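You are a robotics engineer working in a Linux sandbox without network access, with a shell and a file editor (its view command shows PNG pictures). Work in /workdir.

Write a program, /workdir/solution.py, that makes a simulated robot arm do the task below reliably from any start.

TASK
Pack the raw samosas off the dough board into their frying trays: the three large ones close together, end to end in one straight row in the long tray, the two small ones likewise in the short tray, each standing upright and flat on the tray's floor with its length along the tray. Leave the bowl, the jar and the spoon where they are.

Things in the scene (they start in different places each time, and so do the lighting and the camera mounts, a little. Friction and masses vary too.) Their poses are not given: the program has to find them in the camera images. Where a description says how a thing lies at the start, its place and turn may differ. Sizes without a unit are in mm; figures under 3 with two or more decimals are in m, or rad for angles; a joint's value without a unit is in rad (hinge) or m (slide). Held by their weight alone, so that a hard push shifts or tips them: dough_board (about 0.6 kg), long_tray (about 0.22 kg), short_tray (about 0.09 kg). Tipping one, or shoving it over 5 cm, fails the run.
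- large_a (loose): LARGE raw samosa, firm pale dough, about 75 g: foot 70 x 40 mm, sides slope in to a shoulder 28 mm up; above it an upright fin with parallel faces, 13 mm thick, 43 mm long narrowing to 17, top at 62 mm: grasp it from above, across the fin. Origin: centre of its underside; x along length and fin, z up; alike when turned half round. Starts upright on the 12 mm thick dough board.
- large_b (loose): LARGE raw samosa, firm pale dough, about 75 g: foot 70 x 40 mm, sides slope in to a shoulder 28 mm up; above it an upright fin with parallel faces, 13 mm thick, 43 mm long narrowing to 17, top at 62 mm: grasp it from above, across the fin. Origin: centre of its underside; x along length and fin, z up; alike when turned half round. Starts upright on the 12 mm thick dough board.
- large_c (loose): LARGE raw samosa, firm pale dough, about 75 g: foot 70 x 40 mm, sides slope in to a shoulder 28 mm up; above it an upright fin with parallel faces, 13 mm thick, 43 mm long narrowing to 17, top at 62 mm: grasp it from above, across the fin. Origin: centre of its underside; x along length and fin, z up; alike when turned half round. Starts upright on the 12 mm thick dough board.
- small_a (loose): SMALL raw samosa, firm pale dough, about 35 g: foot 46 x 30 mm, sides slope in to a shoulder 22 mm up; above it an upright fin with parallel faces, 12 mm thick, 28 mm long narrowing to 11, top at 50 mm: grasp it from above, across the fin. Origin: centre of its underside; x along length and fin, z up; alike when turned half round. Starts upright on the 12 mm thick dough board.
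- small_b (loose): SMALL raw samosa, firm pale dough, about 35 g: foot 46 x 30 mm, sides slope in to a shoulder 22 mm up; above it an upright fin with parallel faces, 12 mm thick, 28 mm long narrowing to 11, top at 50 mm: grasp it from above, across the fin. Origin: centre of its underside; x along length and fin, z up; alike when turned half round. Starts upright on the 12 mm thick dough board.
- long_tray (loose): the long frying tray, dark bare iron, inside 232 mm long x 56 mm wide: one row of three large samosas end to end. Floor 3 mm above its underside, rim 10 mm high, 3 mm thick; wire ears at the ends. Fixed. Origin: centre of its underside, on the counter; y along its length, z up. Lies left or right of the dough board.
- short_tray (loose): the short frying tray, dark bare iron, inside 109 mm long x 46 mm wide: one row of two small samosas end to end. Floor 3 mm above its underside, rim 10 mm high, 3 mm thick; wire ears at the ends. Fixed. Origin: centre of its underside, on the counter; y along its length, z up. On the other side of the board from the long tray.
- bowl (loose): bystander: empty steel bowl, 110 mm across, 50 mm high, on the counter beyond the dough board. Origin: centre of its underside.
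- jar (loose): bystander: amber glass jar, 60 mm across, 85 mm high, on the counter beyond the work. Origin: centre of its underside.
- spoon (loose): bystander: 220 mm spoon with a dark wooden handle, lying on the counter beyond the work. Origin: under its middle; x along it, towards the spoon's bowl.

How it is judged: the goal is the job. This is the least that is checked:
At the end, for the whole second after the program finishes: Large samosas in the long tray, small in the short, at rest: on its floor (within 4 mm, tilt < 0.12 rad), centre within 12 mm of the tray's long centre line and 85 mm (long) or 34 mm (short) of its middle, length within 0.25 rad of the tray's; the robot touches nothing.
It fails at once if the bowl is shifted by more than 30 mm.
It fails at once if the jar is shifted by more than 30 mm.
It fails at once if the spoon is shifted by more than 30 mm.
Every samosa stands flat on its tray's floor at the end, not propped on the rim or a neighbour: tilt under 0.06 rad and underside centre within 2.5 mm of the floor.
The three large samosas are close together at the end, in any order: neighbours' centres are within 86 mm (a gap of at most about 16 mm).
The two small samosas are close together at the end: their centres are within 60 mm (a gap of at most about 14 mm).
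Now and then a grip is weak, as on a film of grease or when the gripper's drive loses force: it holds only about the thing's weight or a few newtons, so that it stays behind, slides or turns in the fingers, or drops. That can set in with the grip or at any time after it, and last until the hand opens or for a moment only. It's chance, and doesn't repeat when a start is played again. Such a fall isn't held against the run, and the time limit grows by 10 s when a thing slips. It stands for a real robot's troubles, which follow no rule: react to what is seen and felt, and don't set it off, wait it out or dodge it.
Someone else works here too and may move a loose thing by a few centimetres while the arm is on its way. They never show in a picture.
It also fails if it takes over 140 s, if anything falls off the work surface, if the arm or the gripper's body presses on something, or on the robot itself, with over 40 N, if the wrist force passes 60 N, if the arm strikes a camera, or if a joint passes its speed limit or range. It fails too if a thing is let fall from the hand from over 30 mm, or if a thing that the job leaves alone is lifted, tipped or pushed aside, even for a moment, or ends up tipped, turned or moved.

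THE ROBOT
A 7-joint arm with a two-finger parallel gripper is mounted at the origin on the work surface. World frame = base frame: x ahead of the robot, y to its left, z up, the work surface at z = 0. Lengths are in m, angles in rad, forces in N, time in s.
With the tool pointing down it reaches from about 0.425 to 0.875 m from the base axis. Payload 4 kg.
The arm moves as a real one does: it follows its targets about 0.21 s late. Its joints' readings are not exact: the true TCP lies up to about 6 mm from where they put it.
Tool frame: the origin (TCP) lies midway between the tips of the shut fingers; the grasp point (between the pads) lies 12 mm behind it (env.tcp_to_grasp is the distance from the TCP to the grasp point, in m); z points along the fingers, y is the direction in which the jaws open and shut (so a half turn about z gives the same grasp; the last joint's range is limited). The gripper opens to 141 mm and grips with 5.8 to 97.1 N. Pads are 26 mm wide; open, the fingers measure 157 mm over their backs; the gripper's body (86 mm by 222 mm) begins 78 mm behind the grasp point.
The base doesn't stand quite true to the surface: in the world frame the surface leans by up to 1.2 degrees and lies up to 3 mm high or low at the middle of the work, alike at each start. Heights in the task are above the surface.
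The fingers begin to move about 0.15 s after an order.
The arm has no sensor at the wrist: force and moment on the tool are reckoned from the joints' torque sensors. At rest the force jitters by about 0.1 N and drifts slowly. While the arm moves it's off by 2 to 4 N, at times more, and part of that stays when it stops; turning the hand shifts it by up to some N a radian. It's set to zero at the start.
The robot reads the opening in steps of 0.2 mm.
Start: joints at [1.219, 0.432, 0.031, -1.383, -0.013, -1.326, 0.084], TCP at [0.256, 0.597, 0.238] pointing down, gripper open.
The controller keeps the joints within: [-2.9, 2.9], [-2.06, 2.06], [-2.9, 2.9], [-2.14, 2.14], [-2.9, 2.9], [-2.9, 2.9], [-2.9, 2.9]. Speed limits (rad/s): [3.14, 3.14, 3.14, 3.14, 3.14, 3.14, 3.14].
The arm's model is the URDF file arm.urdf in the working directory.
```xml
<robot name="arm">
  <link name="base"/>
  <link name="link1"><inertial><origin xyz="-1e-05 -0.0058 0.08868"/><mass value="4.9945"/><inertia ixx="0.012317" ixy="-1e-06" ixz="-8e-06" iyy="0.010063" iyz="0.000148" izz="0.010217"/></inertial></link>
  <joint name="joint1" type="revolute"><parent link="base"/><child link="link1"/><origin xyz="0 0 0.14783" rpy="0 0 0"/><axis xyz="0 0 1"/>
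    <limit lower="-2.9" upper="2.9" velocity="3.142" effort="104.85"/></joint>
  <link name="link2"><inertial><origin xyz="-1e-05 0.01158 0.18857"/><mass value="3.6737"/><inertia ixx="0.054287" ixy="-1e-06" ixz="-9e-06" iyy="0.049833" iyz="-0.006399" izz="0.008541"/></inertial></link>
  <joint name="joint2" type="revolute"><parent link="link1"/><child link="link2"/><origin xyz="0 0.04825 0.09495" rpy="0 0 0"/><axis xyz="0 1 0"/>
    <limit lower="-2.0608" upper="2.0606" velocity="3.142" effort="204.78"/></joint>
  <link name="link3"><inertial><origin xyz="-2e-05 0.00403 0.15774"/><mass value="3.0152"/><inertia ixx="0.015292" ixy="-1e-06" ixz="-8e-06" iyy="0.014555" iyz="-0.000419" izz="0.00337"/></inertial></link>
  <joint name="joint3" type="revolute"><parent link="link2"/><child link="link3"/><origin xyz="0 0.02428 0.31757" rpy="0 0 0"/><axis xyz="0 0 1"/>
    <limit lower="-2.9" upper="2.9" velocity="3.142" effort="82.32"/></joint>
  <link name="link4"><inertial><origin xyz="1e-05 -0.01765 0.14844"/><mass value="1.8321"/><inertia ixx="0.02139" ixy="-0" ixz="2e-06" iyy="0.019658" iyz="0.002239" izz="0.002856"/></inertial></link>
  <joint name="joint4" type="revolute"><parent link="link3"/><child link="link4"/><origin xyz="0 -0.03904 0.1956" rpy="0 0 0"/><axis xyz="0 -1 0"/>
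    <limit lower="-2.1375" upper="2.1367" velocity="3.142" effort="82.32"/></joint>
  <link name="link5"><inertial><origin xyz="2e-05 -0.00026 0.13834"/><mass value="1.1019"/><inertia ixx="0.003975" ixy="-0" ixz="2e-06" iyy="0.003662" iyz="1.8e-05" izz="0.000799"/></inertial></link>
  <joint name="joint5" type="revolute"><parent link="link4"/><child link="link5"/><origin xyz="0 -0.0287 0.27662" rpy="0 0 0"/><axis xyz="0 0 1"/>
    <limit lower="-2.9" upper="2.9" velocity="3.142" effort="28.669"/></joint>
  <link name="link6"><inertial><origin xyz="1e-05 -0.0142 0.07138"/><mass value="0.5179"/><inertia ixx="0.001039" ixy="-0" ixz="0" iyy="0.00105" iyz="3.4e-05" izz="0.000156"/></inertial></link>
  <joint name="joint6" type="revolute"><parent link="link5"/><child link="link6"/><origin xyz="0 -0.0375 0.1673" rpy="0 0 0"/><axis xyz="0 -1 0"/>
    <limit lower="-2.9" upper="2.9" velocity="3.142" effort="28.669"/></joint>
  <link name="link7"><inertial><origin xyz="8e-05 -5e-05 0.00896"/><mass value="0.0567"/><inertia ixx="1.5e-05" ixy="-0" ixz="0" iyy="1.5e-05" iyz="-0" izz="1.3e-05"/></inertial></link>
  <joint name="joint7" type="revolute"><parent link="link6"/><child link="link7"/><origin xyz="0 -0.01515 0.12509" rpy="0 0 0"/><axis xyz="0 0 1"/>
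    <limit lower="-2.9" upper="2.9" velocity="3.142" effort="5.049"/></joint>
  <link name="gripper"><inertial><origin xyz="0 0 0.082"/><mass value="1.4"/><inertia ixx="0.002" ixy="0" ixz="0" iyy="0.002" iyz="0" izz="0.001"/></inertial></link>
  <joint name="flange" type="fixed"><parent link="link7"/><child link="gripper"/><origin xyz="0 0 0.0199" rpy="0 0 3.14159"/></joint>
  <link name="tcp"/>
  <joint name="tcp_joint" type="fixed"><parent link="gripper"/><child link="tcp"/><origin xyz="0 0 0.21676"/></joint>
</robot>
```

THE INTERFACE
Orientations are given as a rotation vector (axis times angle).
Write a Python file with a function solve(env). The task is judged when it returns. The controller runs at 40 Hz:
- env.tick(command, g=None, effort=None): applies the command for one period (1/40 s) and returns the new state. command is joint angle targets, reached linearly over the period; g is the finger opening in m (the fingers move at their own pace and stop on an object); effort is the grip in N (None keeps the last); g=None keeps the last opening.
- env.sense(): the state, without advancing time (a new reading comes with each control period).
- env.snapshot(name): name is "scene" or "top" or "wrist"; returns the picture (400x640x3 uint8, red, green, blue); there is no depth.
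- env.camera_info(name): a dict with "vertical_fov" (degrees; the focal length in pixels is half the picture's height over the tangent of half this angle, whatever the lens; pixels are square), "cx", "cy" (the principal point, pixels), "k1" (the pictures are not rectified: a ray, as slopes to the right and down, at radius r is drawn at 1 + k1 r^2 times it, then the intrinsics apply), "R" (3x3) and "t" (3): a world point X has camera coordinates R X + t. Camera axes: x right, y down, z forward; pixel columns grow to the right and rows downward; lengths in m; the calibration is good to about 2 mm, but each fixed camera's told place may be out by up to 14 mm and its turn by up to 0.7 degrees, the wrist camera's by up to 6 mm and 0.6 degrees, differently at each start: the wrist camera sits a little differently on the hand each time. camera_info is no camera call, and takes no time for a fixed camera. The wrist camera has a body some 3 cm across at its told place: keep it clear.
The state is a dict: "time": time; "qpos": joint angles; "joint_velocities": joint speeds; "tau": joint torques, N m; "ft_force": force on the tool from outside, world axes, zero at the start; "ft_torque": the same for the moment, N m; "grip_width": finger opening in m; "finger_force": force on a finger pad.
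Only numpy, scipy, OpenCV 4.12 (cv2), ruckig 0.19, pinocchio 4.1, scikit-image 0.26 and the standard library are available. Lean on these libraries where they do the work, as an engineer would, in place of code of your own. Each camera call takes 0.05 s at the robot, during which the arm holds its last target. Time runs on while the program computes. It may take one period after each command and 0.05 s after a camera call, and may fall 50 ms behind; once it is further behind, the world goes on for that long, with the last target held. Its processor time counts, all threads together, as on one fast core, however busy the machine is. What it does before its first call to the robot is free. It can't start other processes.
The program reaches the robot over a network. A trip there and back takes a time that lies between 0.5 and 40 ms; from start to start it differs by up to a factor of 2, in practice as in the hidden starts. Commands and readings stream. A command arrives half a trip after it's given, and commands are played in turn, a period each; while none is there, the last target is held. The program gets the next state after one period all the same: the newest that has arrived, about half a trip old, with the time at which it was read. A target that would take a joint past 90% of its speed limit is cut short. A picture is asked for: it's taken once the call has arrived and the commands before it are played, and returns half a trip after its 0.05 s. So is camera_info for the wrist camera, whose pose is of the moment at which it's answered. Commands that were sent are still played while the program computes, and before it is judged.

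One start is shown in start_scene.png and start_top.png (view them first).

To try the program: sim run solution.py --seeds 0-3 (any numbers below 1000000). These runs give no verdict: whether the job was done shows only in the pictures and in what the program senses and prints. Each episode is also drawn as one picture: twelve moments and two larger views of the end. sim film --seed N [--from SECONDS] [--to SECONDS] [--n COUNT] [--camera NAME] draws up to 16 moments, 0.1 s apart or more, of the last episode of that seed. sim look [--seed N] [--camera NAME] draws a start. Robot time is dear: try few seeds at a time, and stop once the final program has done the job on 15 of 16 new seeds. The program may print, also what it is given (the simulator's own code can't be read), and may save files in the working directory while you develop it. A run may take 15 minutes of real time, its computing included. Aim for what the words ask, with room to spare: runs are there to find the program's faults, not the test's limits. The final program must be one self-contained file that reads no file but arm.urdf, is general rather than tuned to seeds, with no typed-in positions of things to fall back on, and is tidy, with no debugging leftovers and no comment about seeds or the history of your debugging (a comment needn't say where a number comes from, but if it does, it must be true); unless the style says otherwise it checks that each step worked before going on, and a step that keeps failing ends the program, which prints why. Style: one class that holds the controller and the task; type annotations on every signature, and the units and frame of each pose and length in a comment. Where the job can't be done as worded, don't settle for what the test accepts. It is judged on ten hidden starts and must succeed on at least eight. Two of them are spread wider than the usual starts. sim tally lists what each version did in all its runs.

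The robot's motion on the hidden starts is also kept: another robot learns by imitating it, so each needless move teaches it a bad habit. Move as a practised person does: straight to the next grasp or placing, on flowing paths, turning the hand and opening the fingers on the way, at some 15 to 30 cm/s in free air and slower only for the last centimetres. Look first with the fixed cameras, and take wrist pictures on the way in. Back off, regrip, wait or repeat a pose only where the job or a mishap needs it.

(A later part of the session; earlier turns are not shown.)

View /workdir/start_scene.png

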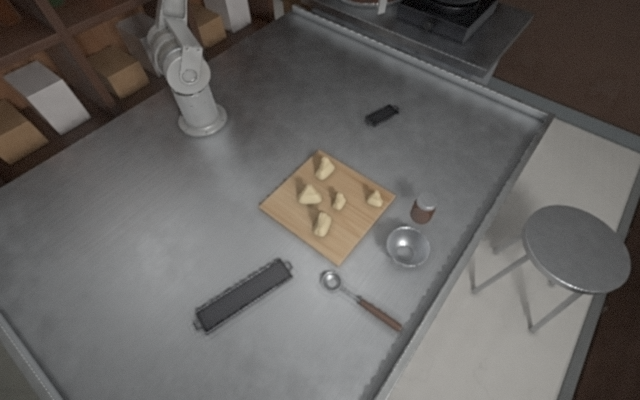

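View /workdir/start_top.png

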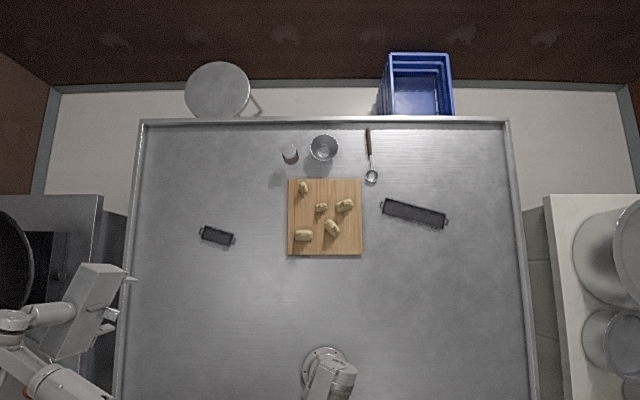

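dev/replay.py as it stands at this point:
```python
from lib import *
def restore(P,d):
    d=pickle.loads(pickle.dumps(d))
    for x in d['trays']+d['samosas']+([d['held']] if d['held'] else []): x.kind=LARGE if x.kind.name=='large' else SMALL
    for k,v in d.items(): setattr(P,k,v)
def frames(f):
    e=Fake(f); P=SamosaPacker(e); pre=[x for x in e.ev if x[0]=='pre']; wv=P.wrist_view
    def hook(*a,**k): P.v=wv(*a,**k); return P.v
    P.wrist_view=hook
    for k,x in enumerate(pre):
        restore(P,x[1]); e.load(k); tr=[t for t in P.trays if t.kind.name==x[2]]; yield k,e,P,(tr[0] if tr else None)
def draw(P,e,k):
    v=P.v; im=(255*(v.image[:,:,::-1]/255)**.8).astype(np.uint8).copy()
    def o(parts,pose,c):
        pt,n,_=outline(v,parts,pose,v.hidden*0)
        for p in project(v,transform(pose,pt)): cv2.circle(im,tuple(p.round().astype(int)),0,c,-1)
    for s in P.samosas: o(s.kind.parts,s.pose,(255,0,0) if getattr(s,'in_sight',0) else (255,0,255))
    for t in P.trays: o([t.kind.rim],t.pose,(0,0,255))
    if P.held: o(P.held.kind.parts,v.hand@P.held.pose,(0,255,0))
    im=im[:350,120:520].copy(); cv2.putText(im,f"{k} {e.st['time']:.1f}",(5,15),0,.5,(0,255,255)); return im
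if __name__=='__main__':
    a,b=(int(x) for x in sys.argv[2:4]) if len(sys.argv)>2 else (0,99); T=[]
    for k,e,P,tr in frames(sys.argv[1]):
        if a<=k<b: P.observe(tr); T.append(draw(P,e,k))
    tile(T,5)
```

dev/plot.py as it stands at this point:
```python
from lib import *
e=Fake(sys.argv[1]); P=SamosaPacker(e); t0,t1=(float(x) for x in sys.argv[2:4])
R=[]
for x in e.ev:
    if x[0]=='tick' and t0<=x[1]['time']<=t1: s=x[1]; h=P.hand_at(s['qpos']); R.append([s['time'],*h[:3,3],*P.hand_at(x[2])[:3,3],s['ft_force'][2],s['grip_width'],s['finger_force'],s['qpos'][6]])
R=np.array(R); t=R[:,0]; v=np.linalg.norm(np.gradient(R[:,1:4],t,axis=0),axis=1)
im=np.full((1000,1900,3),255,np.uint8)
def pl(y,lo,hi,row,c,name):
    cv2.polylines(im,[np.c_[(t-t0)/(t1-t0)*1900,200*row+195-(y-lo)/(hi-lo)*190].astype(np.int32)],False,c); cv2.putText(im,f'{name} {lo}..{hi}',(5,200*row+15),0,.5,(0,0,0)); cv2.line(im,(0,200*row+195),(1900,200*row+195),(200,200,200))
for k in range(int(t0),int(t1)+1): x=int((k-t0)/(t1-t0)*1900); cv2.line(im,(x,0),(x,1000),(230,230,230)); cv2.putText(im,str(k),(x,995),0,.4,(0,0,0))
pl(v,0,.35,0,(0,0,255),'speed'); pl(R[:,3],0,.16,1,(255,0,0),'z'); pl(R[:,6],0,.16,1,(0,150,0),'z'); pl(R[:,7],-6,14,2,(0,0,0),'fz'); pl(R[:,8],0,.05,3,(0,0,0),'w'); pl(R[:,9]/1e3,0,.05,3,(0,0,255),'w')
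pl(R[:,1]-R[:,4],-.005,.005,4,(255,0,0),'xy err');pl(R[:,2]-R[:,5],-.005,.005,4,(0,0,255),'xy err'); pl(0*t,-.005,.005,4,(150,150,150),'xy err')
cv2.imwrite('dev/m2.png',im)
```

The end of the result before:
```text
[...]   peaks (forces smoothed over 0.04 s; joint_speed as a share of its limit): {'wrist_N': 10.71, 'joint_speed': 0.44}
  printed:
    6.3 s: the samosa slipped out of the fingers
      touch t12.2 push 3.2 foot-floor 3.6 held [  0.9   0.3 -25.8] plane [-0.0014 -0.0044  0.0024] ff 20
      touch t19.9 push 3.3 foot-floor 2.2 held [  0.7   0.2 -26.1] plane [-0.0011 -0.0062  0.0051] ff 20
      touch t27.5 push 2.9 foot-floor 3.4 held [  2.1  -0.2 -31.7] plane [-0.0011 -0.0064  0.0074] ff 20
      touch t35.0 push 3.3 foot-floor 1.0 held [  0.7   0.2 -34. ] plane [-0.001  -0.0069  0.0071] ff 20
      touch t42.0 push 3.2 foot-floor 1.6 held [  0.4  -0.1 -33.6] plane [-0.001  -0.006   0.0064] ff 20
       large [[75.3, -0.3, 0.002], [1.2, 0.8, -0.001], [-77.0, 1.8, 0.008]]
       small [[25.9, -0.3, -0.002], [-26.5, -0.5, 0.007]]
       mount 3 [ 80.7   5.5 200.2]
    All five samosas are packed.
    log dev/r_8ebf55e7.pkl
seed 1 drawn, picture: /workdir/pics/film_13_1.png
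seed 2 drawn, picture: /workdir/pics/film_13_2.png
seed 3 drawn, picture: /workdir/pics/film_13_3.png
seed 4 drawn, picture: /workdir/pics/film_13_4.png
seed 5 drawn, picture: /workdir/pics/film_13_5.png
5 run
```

```bash
cd /workdir; python3 dev/replay.py dev/r_61340889.pkl 0 20; python3 dev/plot.py dev/r_899a905b.pkl 6 21
```

View /workdir/dev/m.png

View /workdir/dev/m2.png

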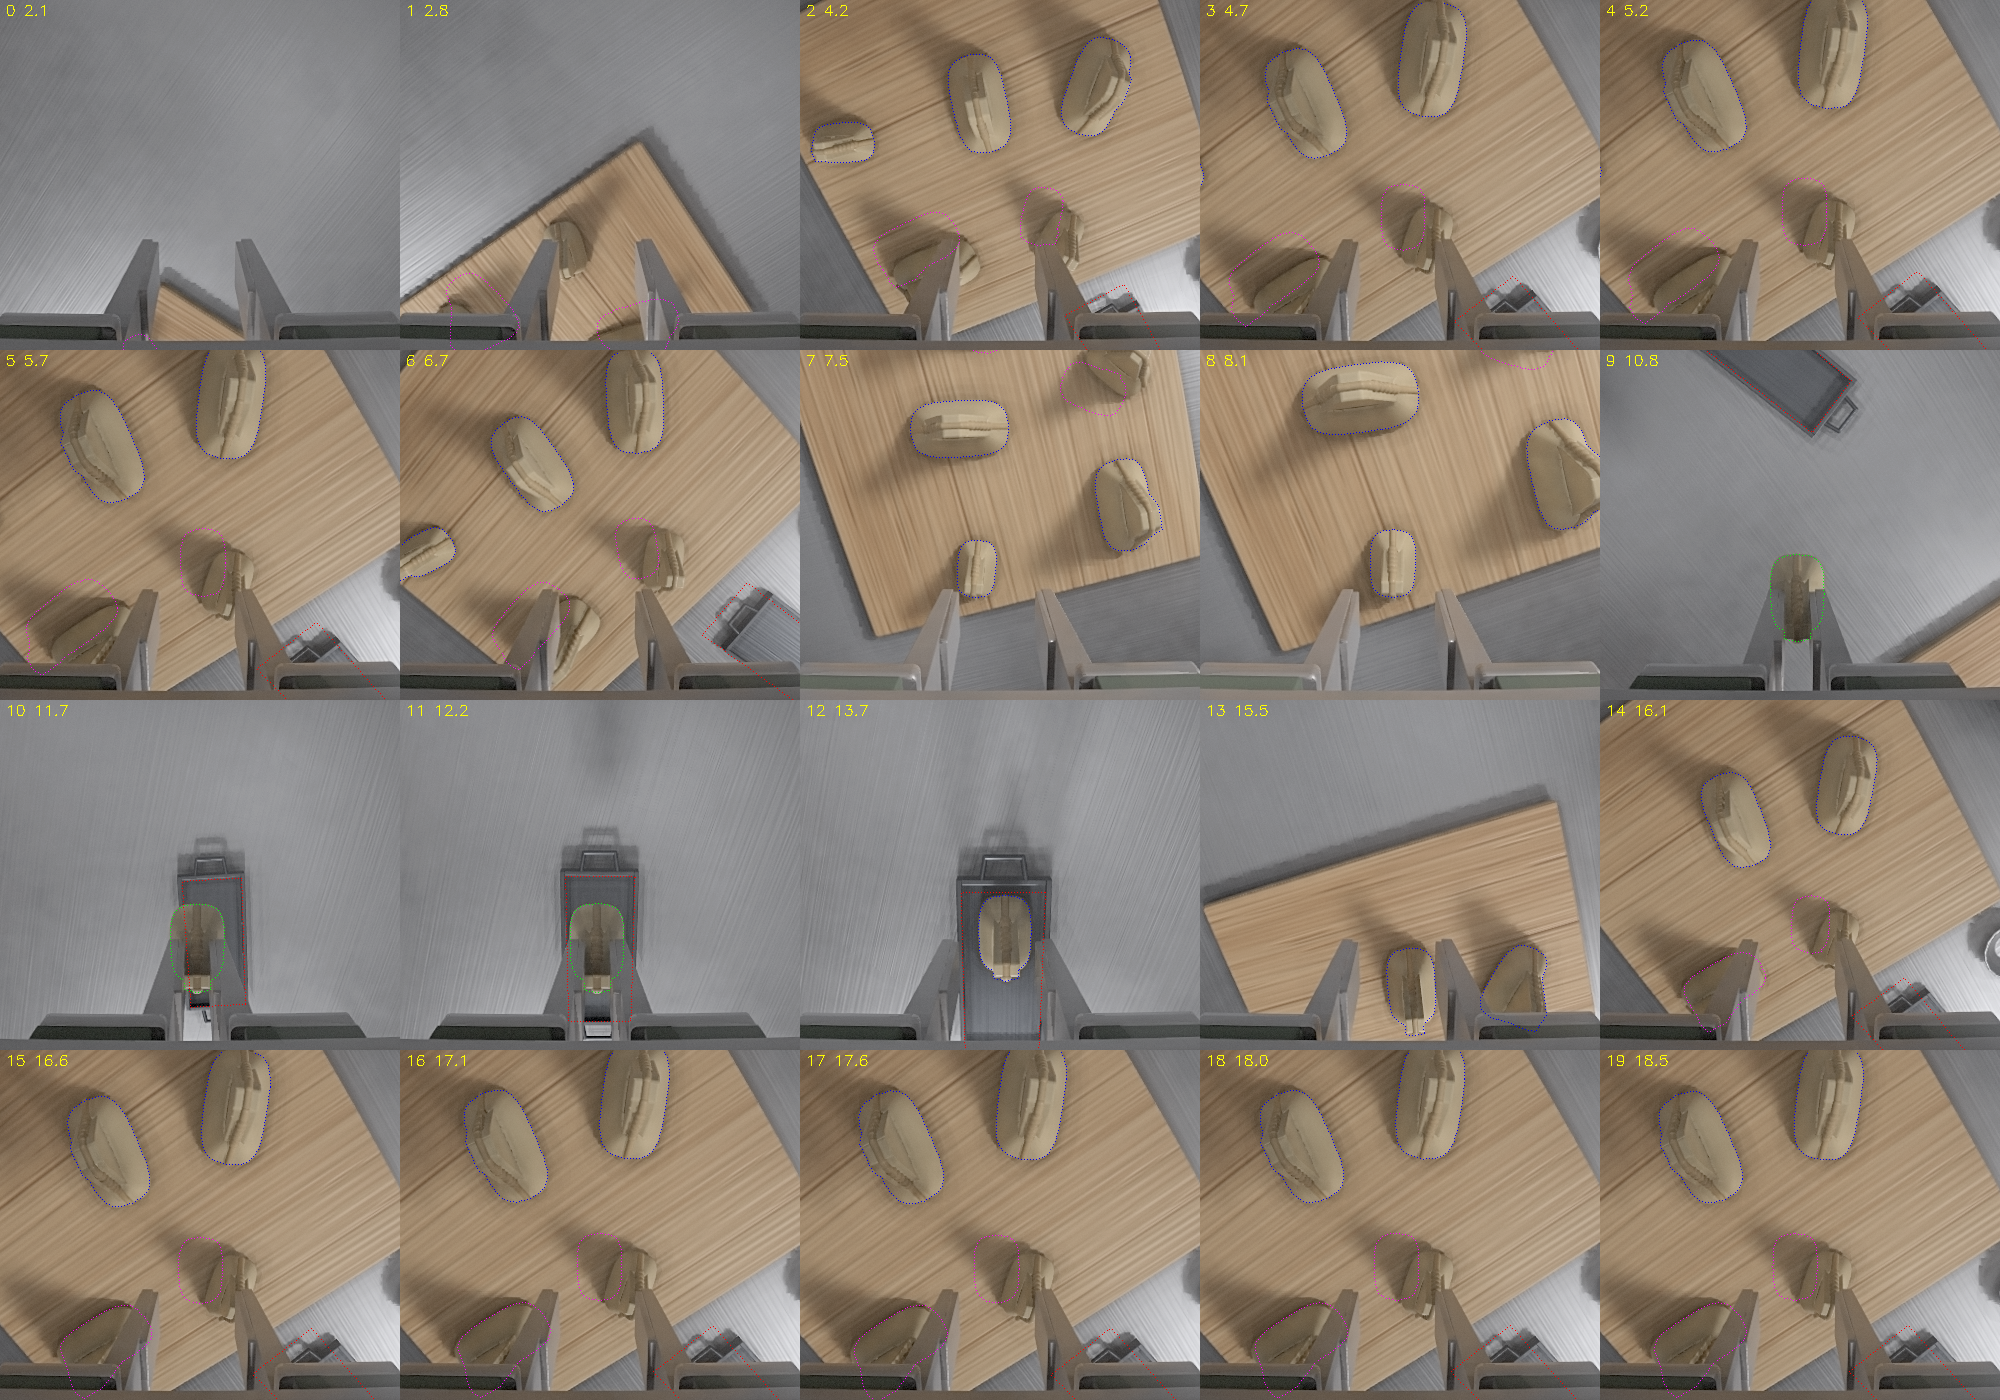

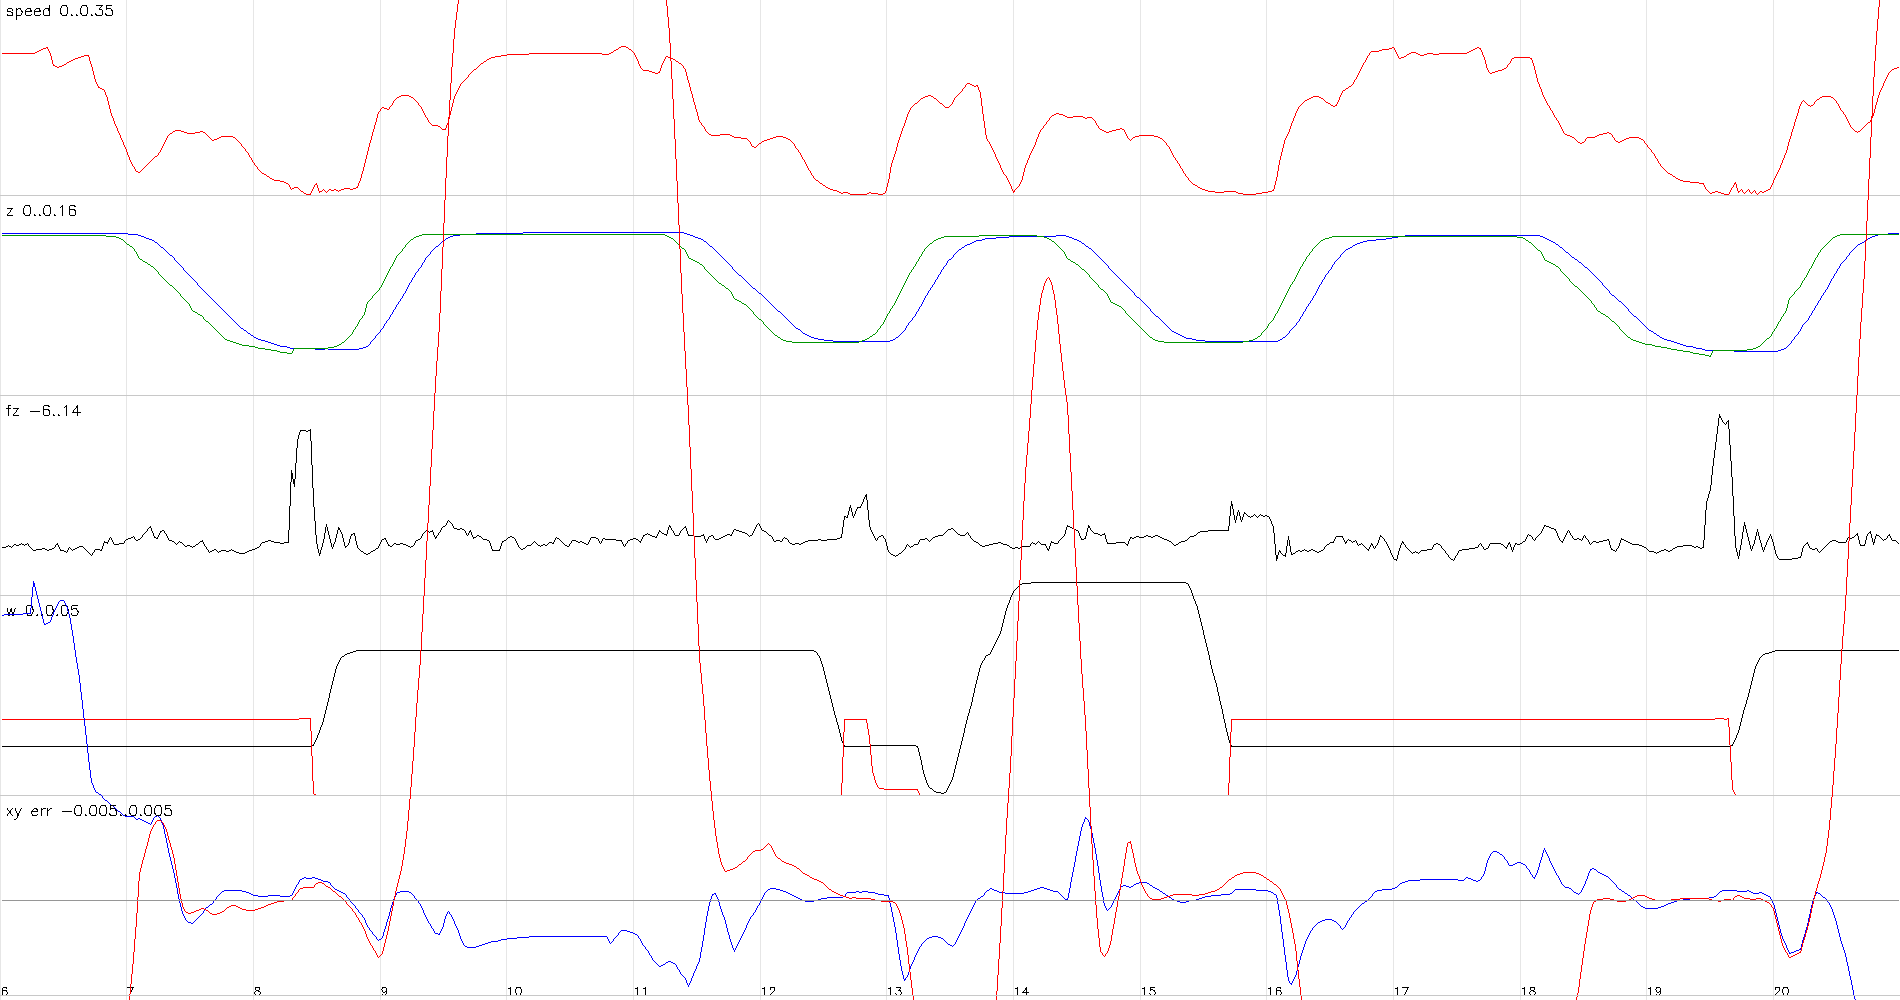

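```bash
cd /workdir; cat > dev/sig.py <<'E'
from replay import *
T=[]
for k,e,P,tr in frames(sys.argv[1]):
    if k in map(int,sys.argv[2:]):
        P.observe(tr); v=P.v; print(k,P.colours.get('wrist'),P.colours['top']); L=cv2.GaussianBlur(v.light,(5,5),1)
        T+=[v.image[:,:,::-1].copy(),cv2.cvtColor(np.clip(v.signal+60,0,255).astype(np.uint8),8),cv2.cvtColor(np.clip(v.signal/(L+5)*150+60,0,255).astype(np.uint8),8)]
        cv2.drawContours(T[-3],cv2.findContours(v.dough.astype(np.uint8),1,2)[0],-1,(0,0,255))
tile(T,3)
E
python3 dev/sig.py dev/r_61340889.pkl 1 3 7 11
```

View /workdir/dev/m.png

```text
1 namespace(mix=array([-24.333956,  46.90449 , -22.174332], dtype=float32)) namespace(mix=array([-16.277052,  30.426191, -14.379003], dtype=float32))
3 namespace(mix=array([-24.333956,  46.90449 , -22.174332], dtype=float32)) namespace(mix=array([-16.277052,  30.426191, -14.379003], dtype=float32))
7 namespace(mix=array([-24.333956,  46.90449 , -22.174332], dtype=float32)) namespace(mix=array([-16.277052,  30.426191, -14.379003], dtype=float32))
11 namespace(mix=array([-24.333956,  46.90449 , -22.174332], dtype=float32)) namespace(mix=array([-16.277052,  30.426191, -14.379003], dtype=float32))
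```

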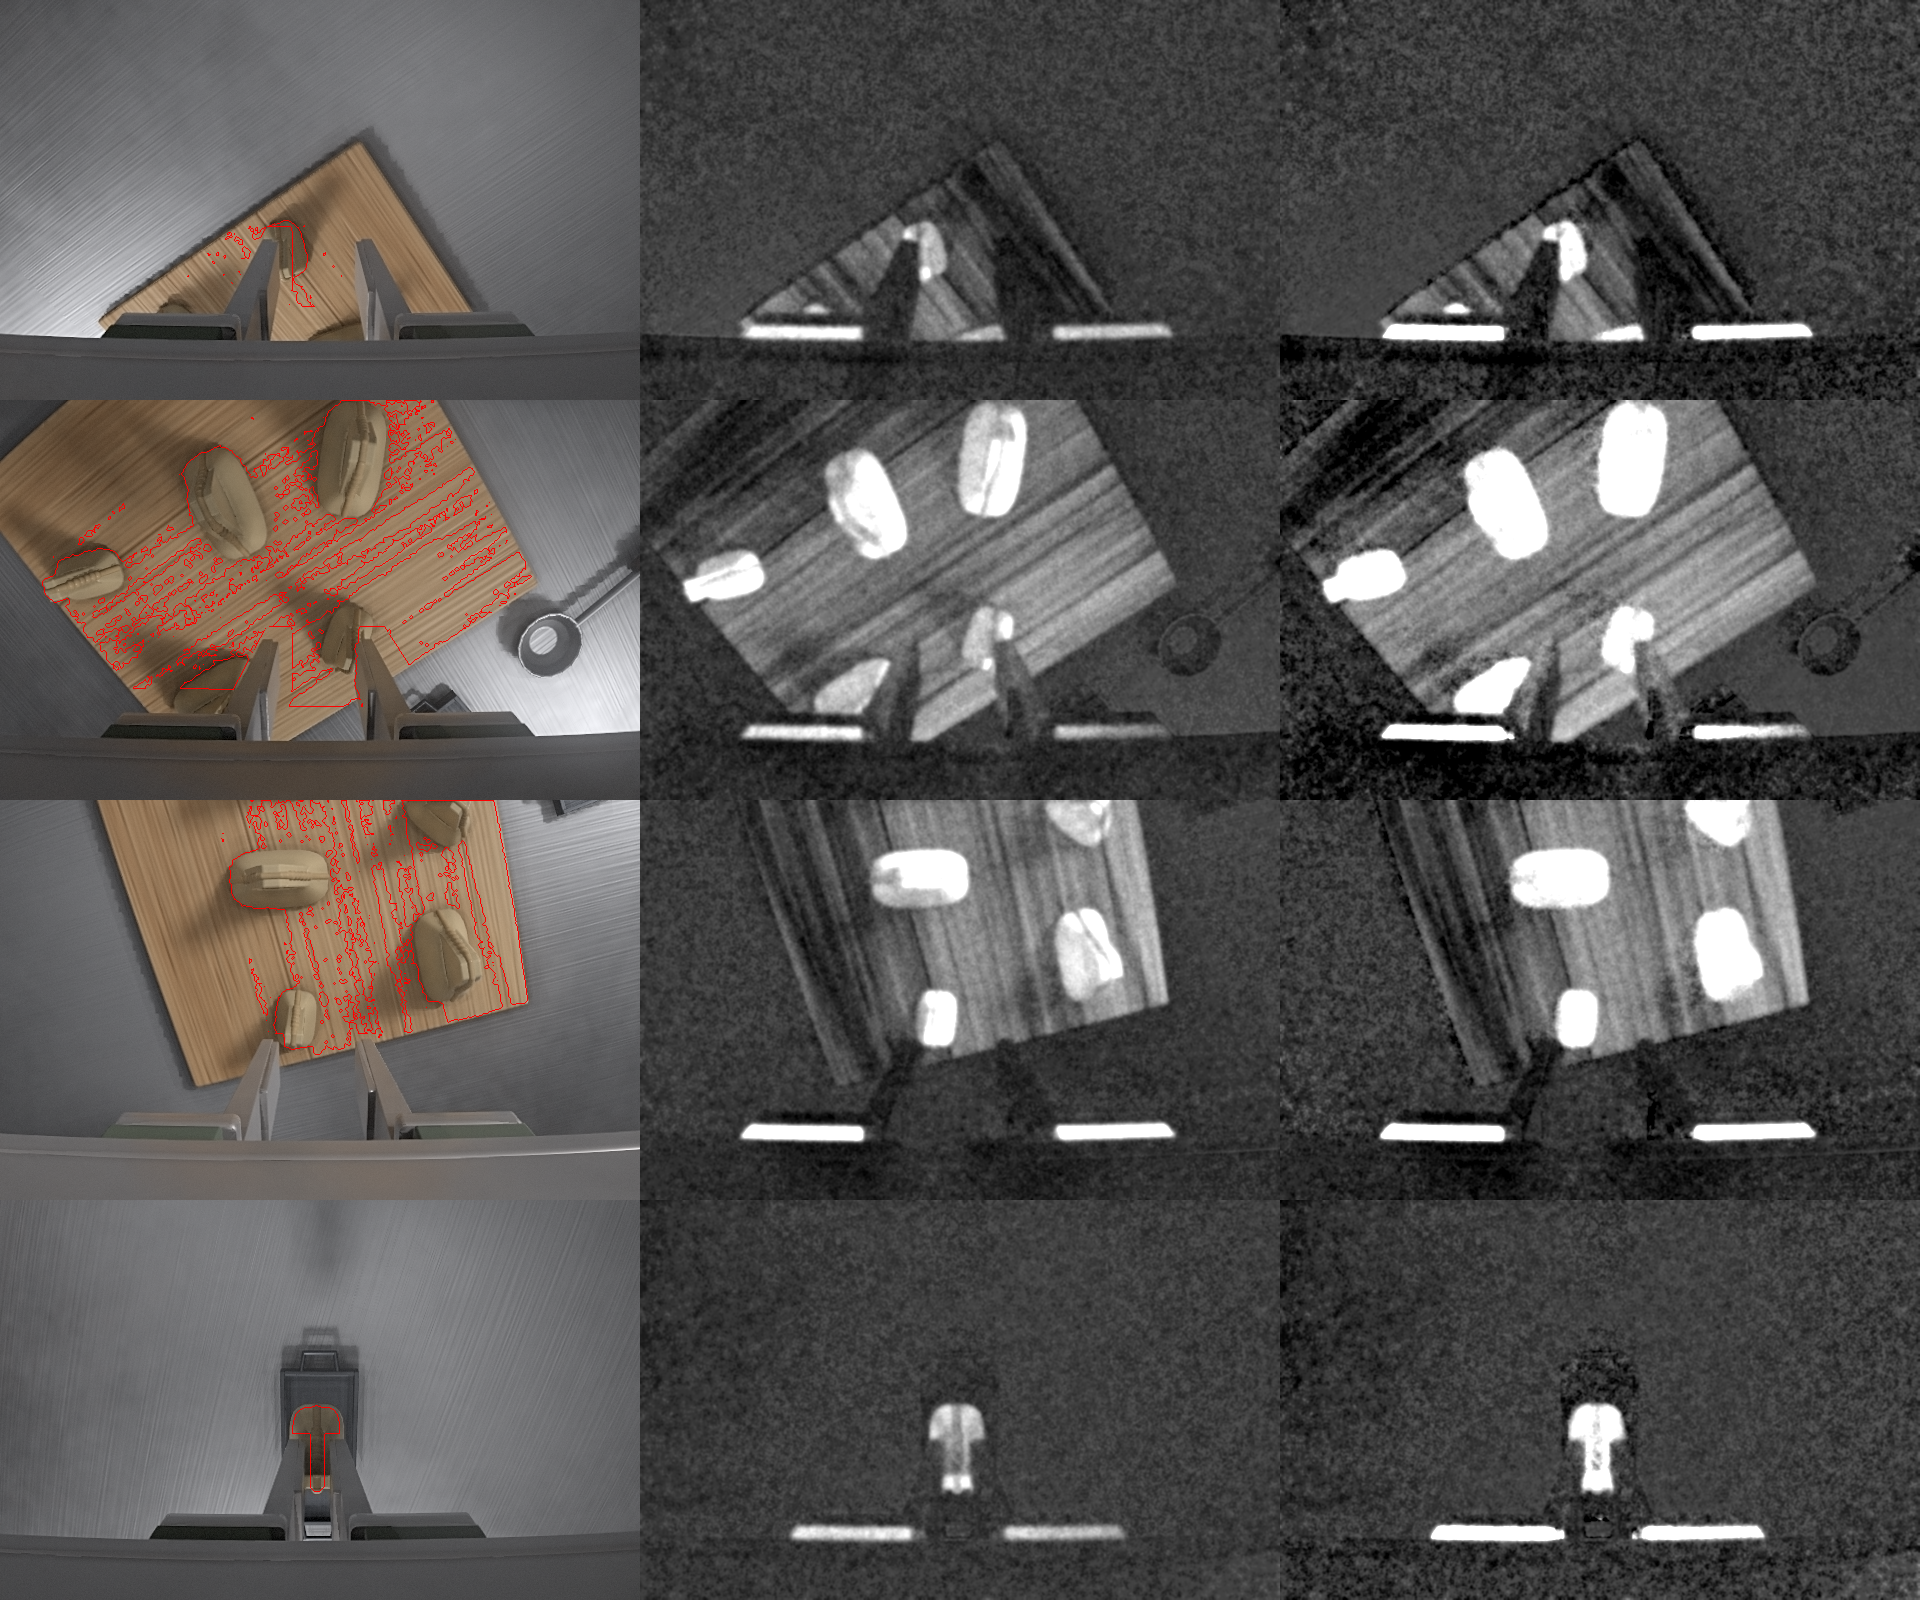

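```bash
cd /workdir; cat > dev/col.py <<'E'
from replay import *
T=[]
for f in sorted(glob.glob('dev/r_*')):
    D=[];W=[];G=[]
    for k,e,P,tr in frames(f):
        P.observe(tr); v=P.v; im=cv2.blur(v.image.astype(np.float32),(5,5)); m=np.zeros((400,640),np.uint8); a=m.copy()
        for s in P.samosas:
            x=silhouette(v,s.kind.parts,s.pose); a|=grow(x,8 if getattr(s,'in_sight',0) else 40)
            if getattr(s,'in_sight',0): m|=cv2.erode(x,np.ones((9,9),np.uint8))
        if P.held: a|=grow(silhouette(v,P.held.kind.parts,v.hand@P.held.pose),8)
        ok=v.hidden==0; w=cv2.erode(v.warm,np.ones((9,9),np.uint8))>0
        D.append(im[ok&(m>0)][::7]); W.append(im[ok&w&(a==0)][::31]); g=im[ok&(grow(v.warm,9)==0)][::50]; G.append(np.median(g/g.mean(1,keepdims=True),0))
    D=np.vstack(D);W=np.vstack(W); g=np.median(G,0); print(f,g.round(3),np.std(G,0).round(3))
    o=np.zeros((450,600,3),np.float32)
    for X,c in((D,1),(W,2)):
        X=X/g; Y=X.mean(1); u=(X[:,0]-X[:,2])/Y; w=(2*X[:,1]-X[:,0]-X[:,2])/Y
        H=np.histogram2d(-w,u,bins=(150,200),range=((-.35,.15),(0,1)))[0]; o[...,c]=cv2.resize(np.log1p(H)/np.log1p(H.max())*255,(600,450),interpolation=0)
        print('   angle',np.percentile(w/u,[1,10,50,90,99]).round(2),' w',np.percentile(w,[1,10,50,90,99]).round(3))
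    v=P.fixed_view('top'); X=cv2.blur(flatten(v,v.image,.012),(3,3))[cv2.erode(flatten(v,v.warm,.012),np.ones((7,7),np.uint8))>0].astype(float); g=np.median(flatten(v,v.image,0),(0,1)); X/=g; print('   top  ',np.percentile((2*X[:,1]-X[:,0]-X[:,2])/(X[:,0]-X[:,2]),[1,10,50,80,90,97,99]).round(2))
    o[315]=80; T.append(o.astype(np.uint8))
tile(T,3)
E
python3 dev/col.py
```

View /workdir/dev/m.png

```text
dev/r_15acb3e1.pkl [1.002 0.969 1.029] [0.001 0.001 0.001]
   angle [0.25 0.32 0.44 0.58 0.6 ]  w [0.118 0.138 0.167 0.18  0.194]
   angle [0.11 0.15 0.19 0.23 0.25]  w [0.062 0.073 0.086 0.095 0.099]
   top   [0.08 0.11 0.15 0.19 0.28 0.38 0.43]
dev/r_61340889.pkl [0.99  0.994 1.015] [0. 0. 0.]
   angle [0.14 0.17 0.23 0.28 0.3 ]  w [0.07  0.083 0.096 0.106 0.111]
   angle [-0.    0.02  0.07  0.1   0.12]  w [-0.001  0.011  0.033  0.043  0.05 ]
   top   [-0.03 -0.01  0.04  0.08  0.13  0.19  0.22]
dev/r_899a905b.pkl [1.002 0.993 1.004] [0. 0. 0.]
   angle [0.16 0.22 0.31 0.39 0.41]  w [0.087 0.1   0.115 0.126 0.144]
   angle [0.03 0.04 0.07 0.1  0.13]  w [0.014 0.022 0.035 0.047 0.055]
   top   [0.02 0.04 0.08 0.12 0.19 0.28 0.31]
dev/r_8ebf55e7.pkl [1.015 0.97  1.015] [0.001 0.001 0.   ]
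   angle [0.35 0.4  0.52 0.63 0.66]  w [0.139 0.171 0.19  0.201 0.213]
   angle [0.23 0.27 0.32 0.36 0.39]  w [0.109 0.12  0.131 0.139 0.145]
   top   [0.19 0.22 0.25 0.29 0.35 0.42 0.46]
dev/r_96375f89.pkl [0.998 0.993 1.008] [0. 0. 0.]
   angle [0.14 0.2  0.3  0.37 0.39]  w [0.073 0.092 0.112 0.123 0.14 ]
   angle [-0.08 -0.05 -0.03 -0.01  0.01]  w [-0.043 -0.027 -0.014 -0.003  0.003]
   top   [-0.11 -0.09 -0.05  0.    0.12  0.21  0.25]
dev/r_98f1d8f4.pkl [1.018 0.976 1.005] [0.001 0.001 0.   ]
   angle [0.28 0.33 0.45 0.59 0.63]  w [0.122 0.141 0.163 0.175 0.19 ]
   angle [0.15 0.19 0.23 0.27 0.3 ]  w [0.078 0.087 0.097 0.104 0.11 ]
   top   [0.14 0.17 0.21 0.25 0.31 0.41 0.45]
```

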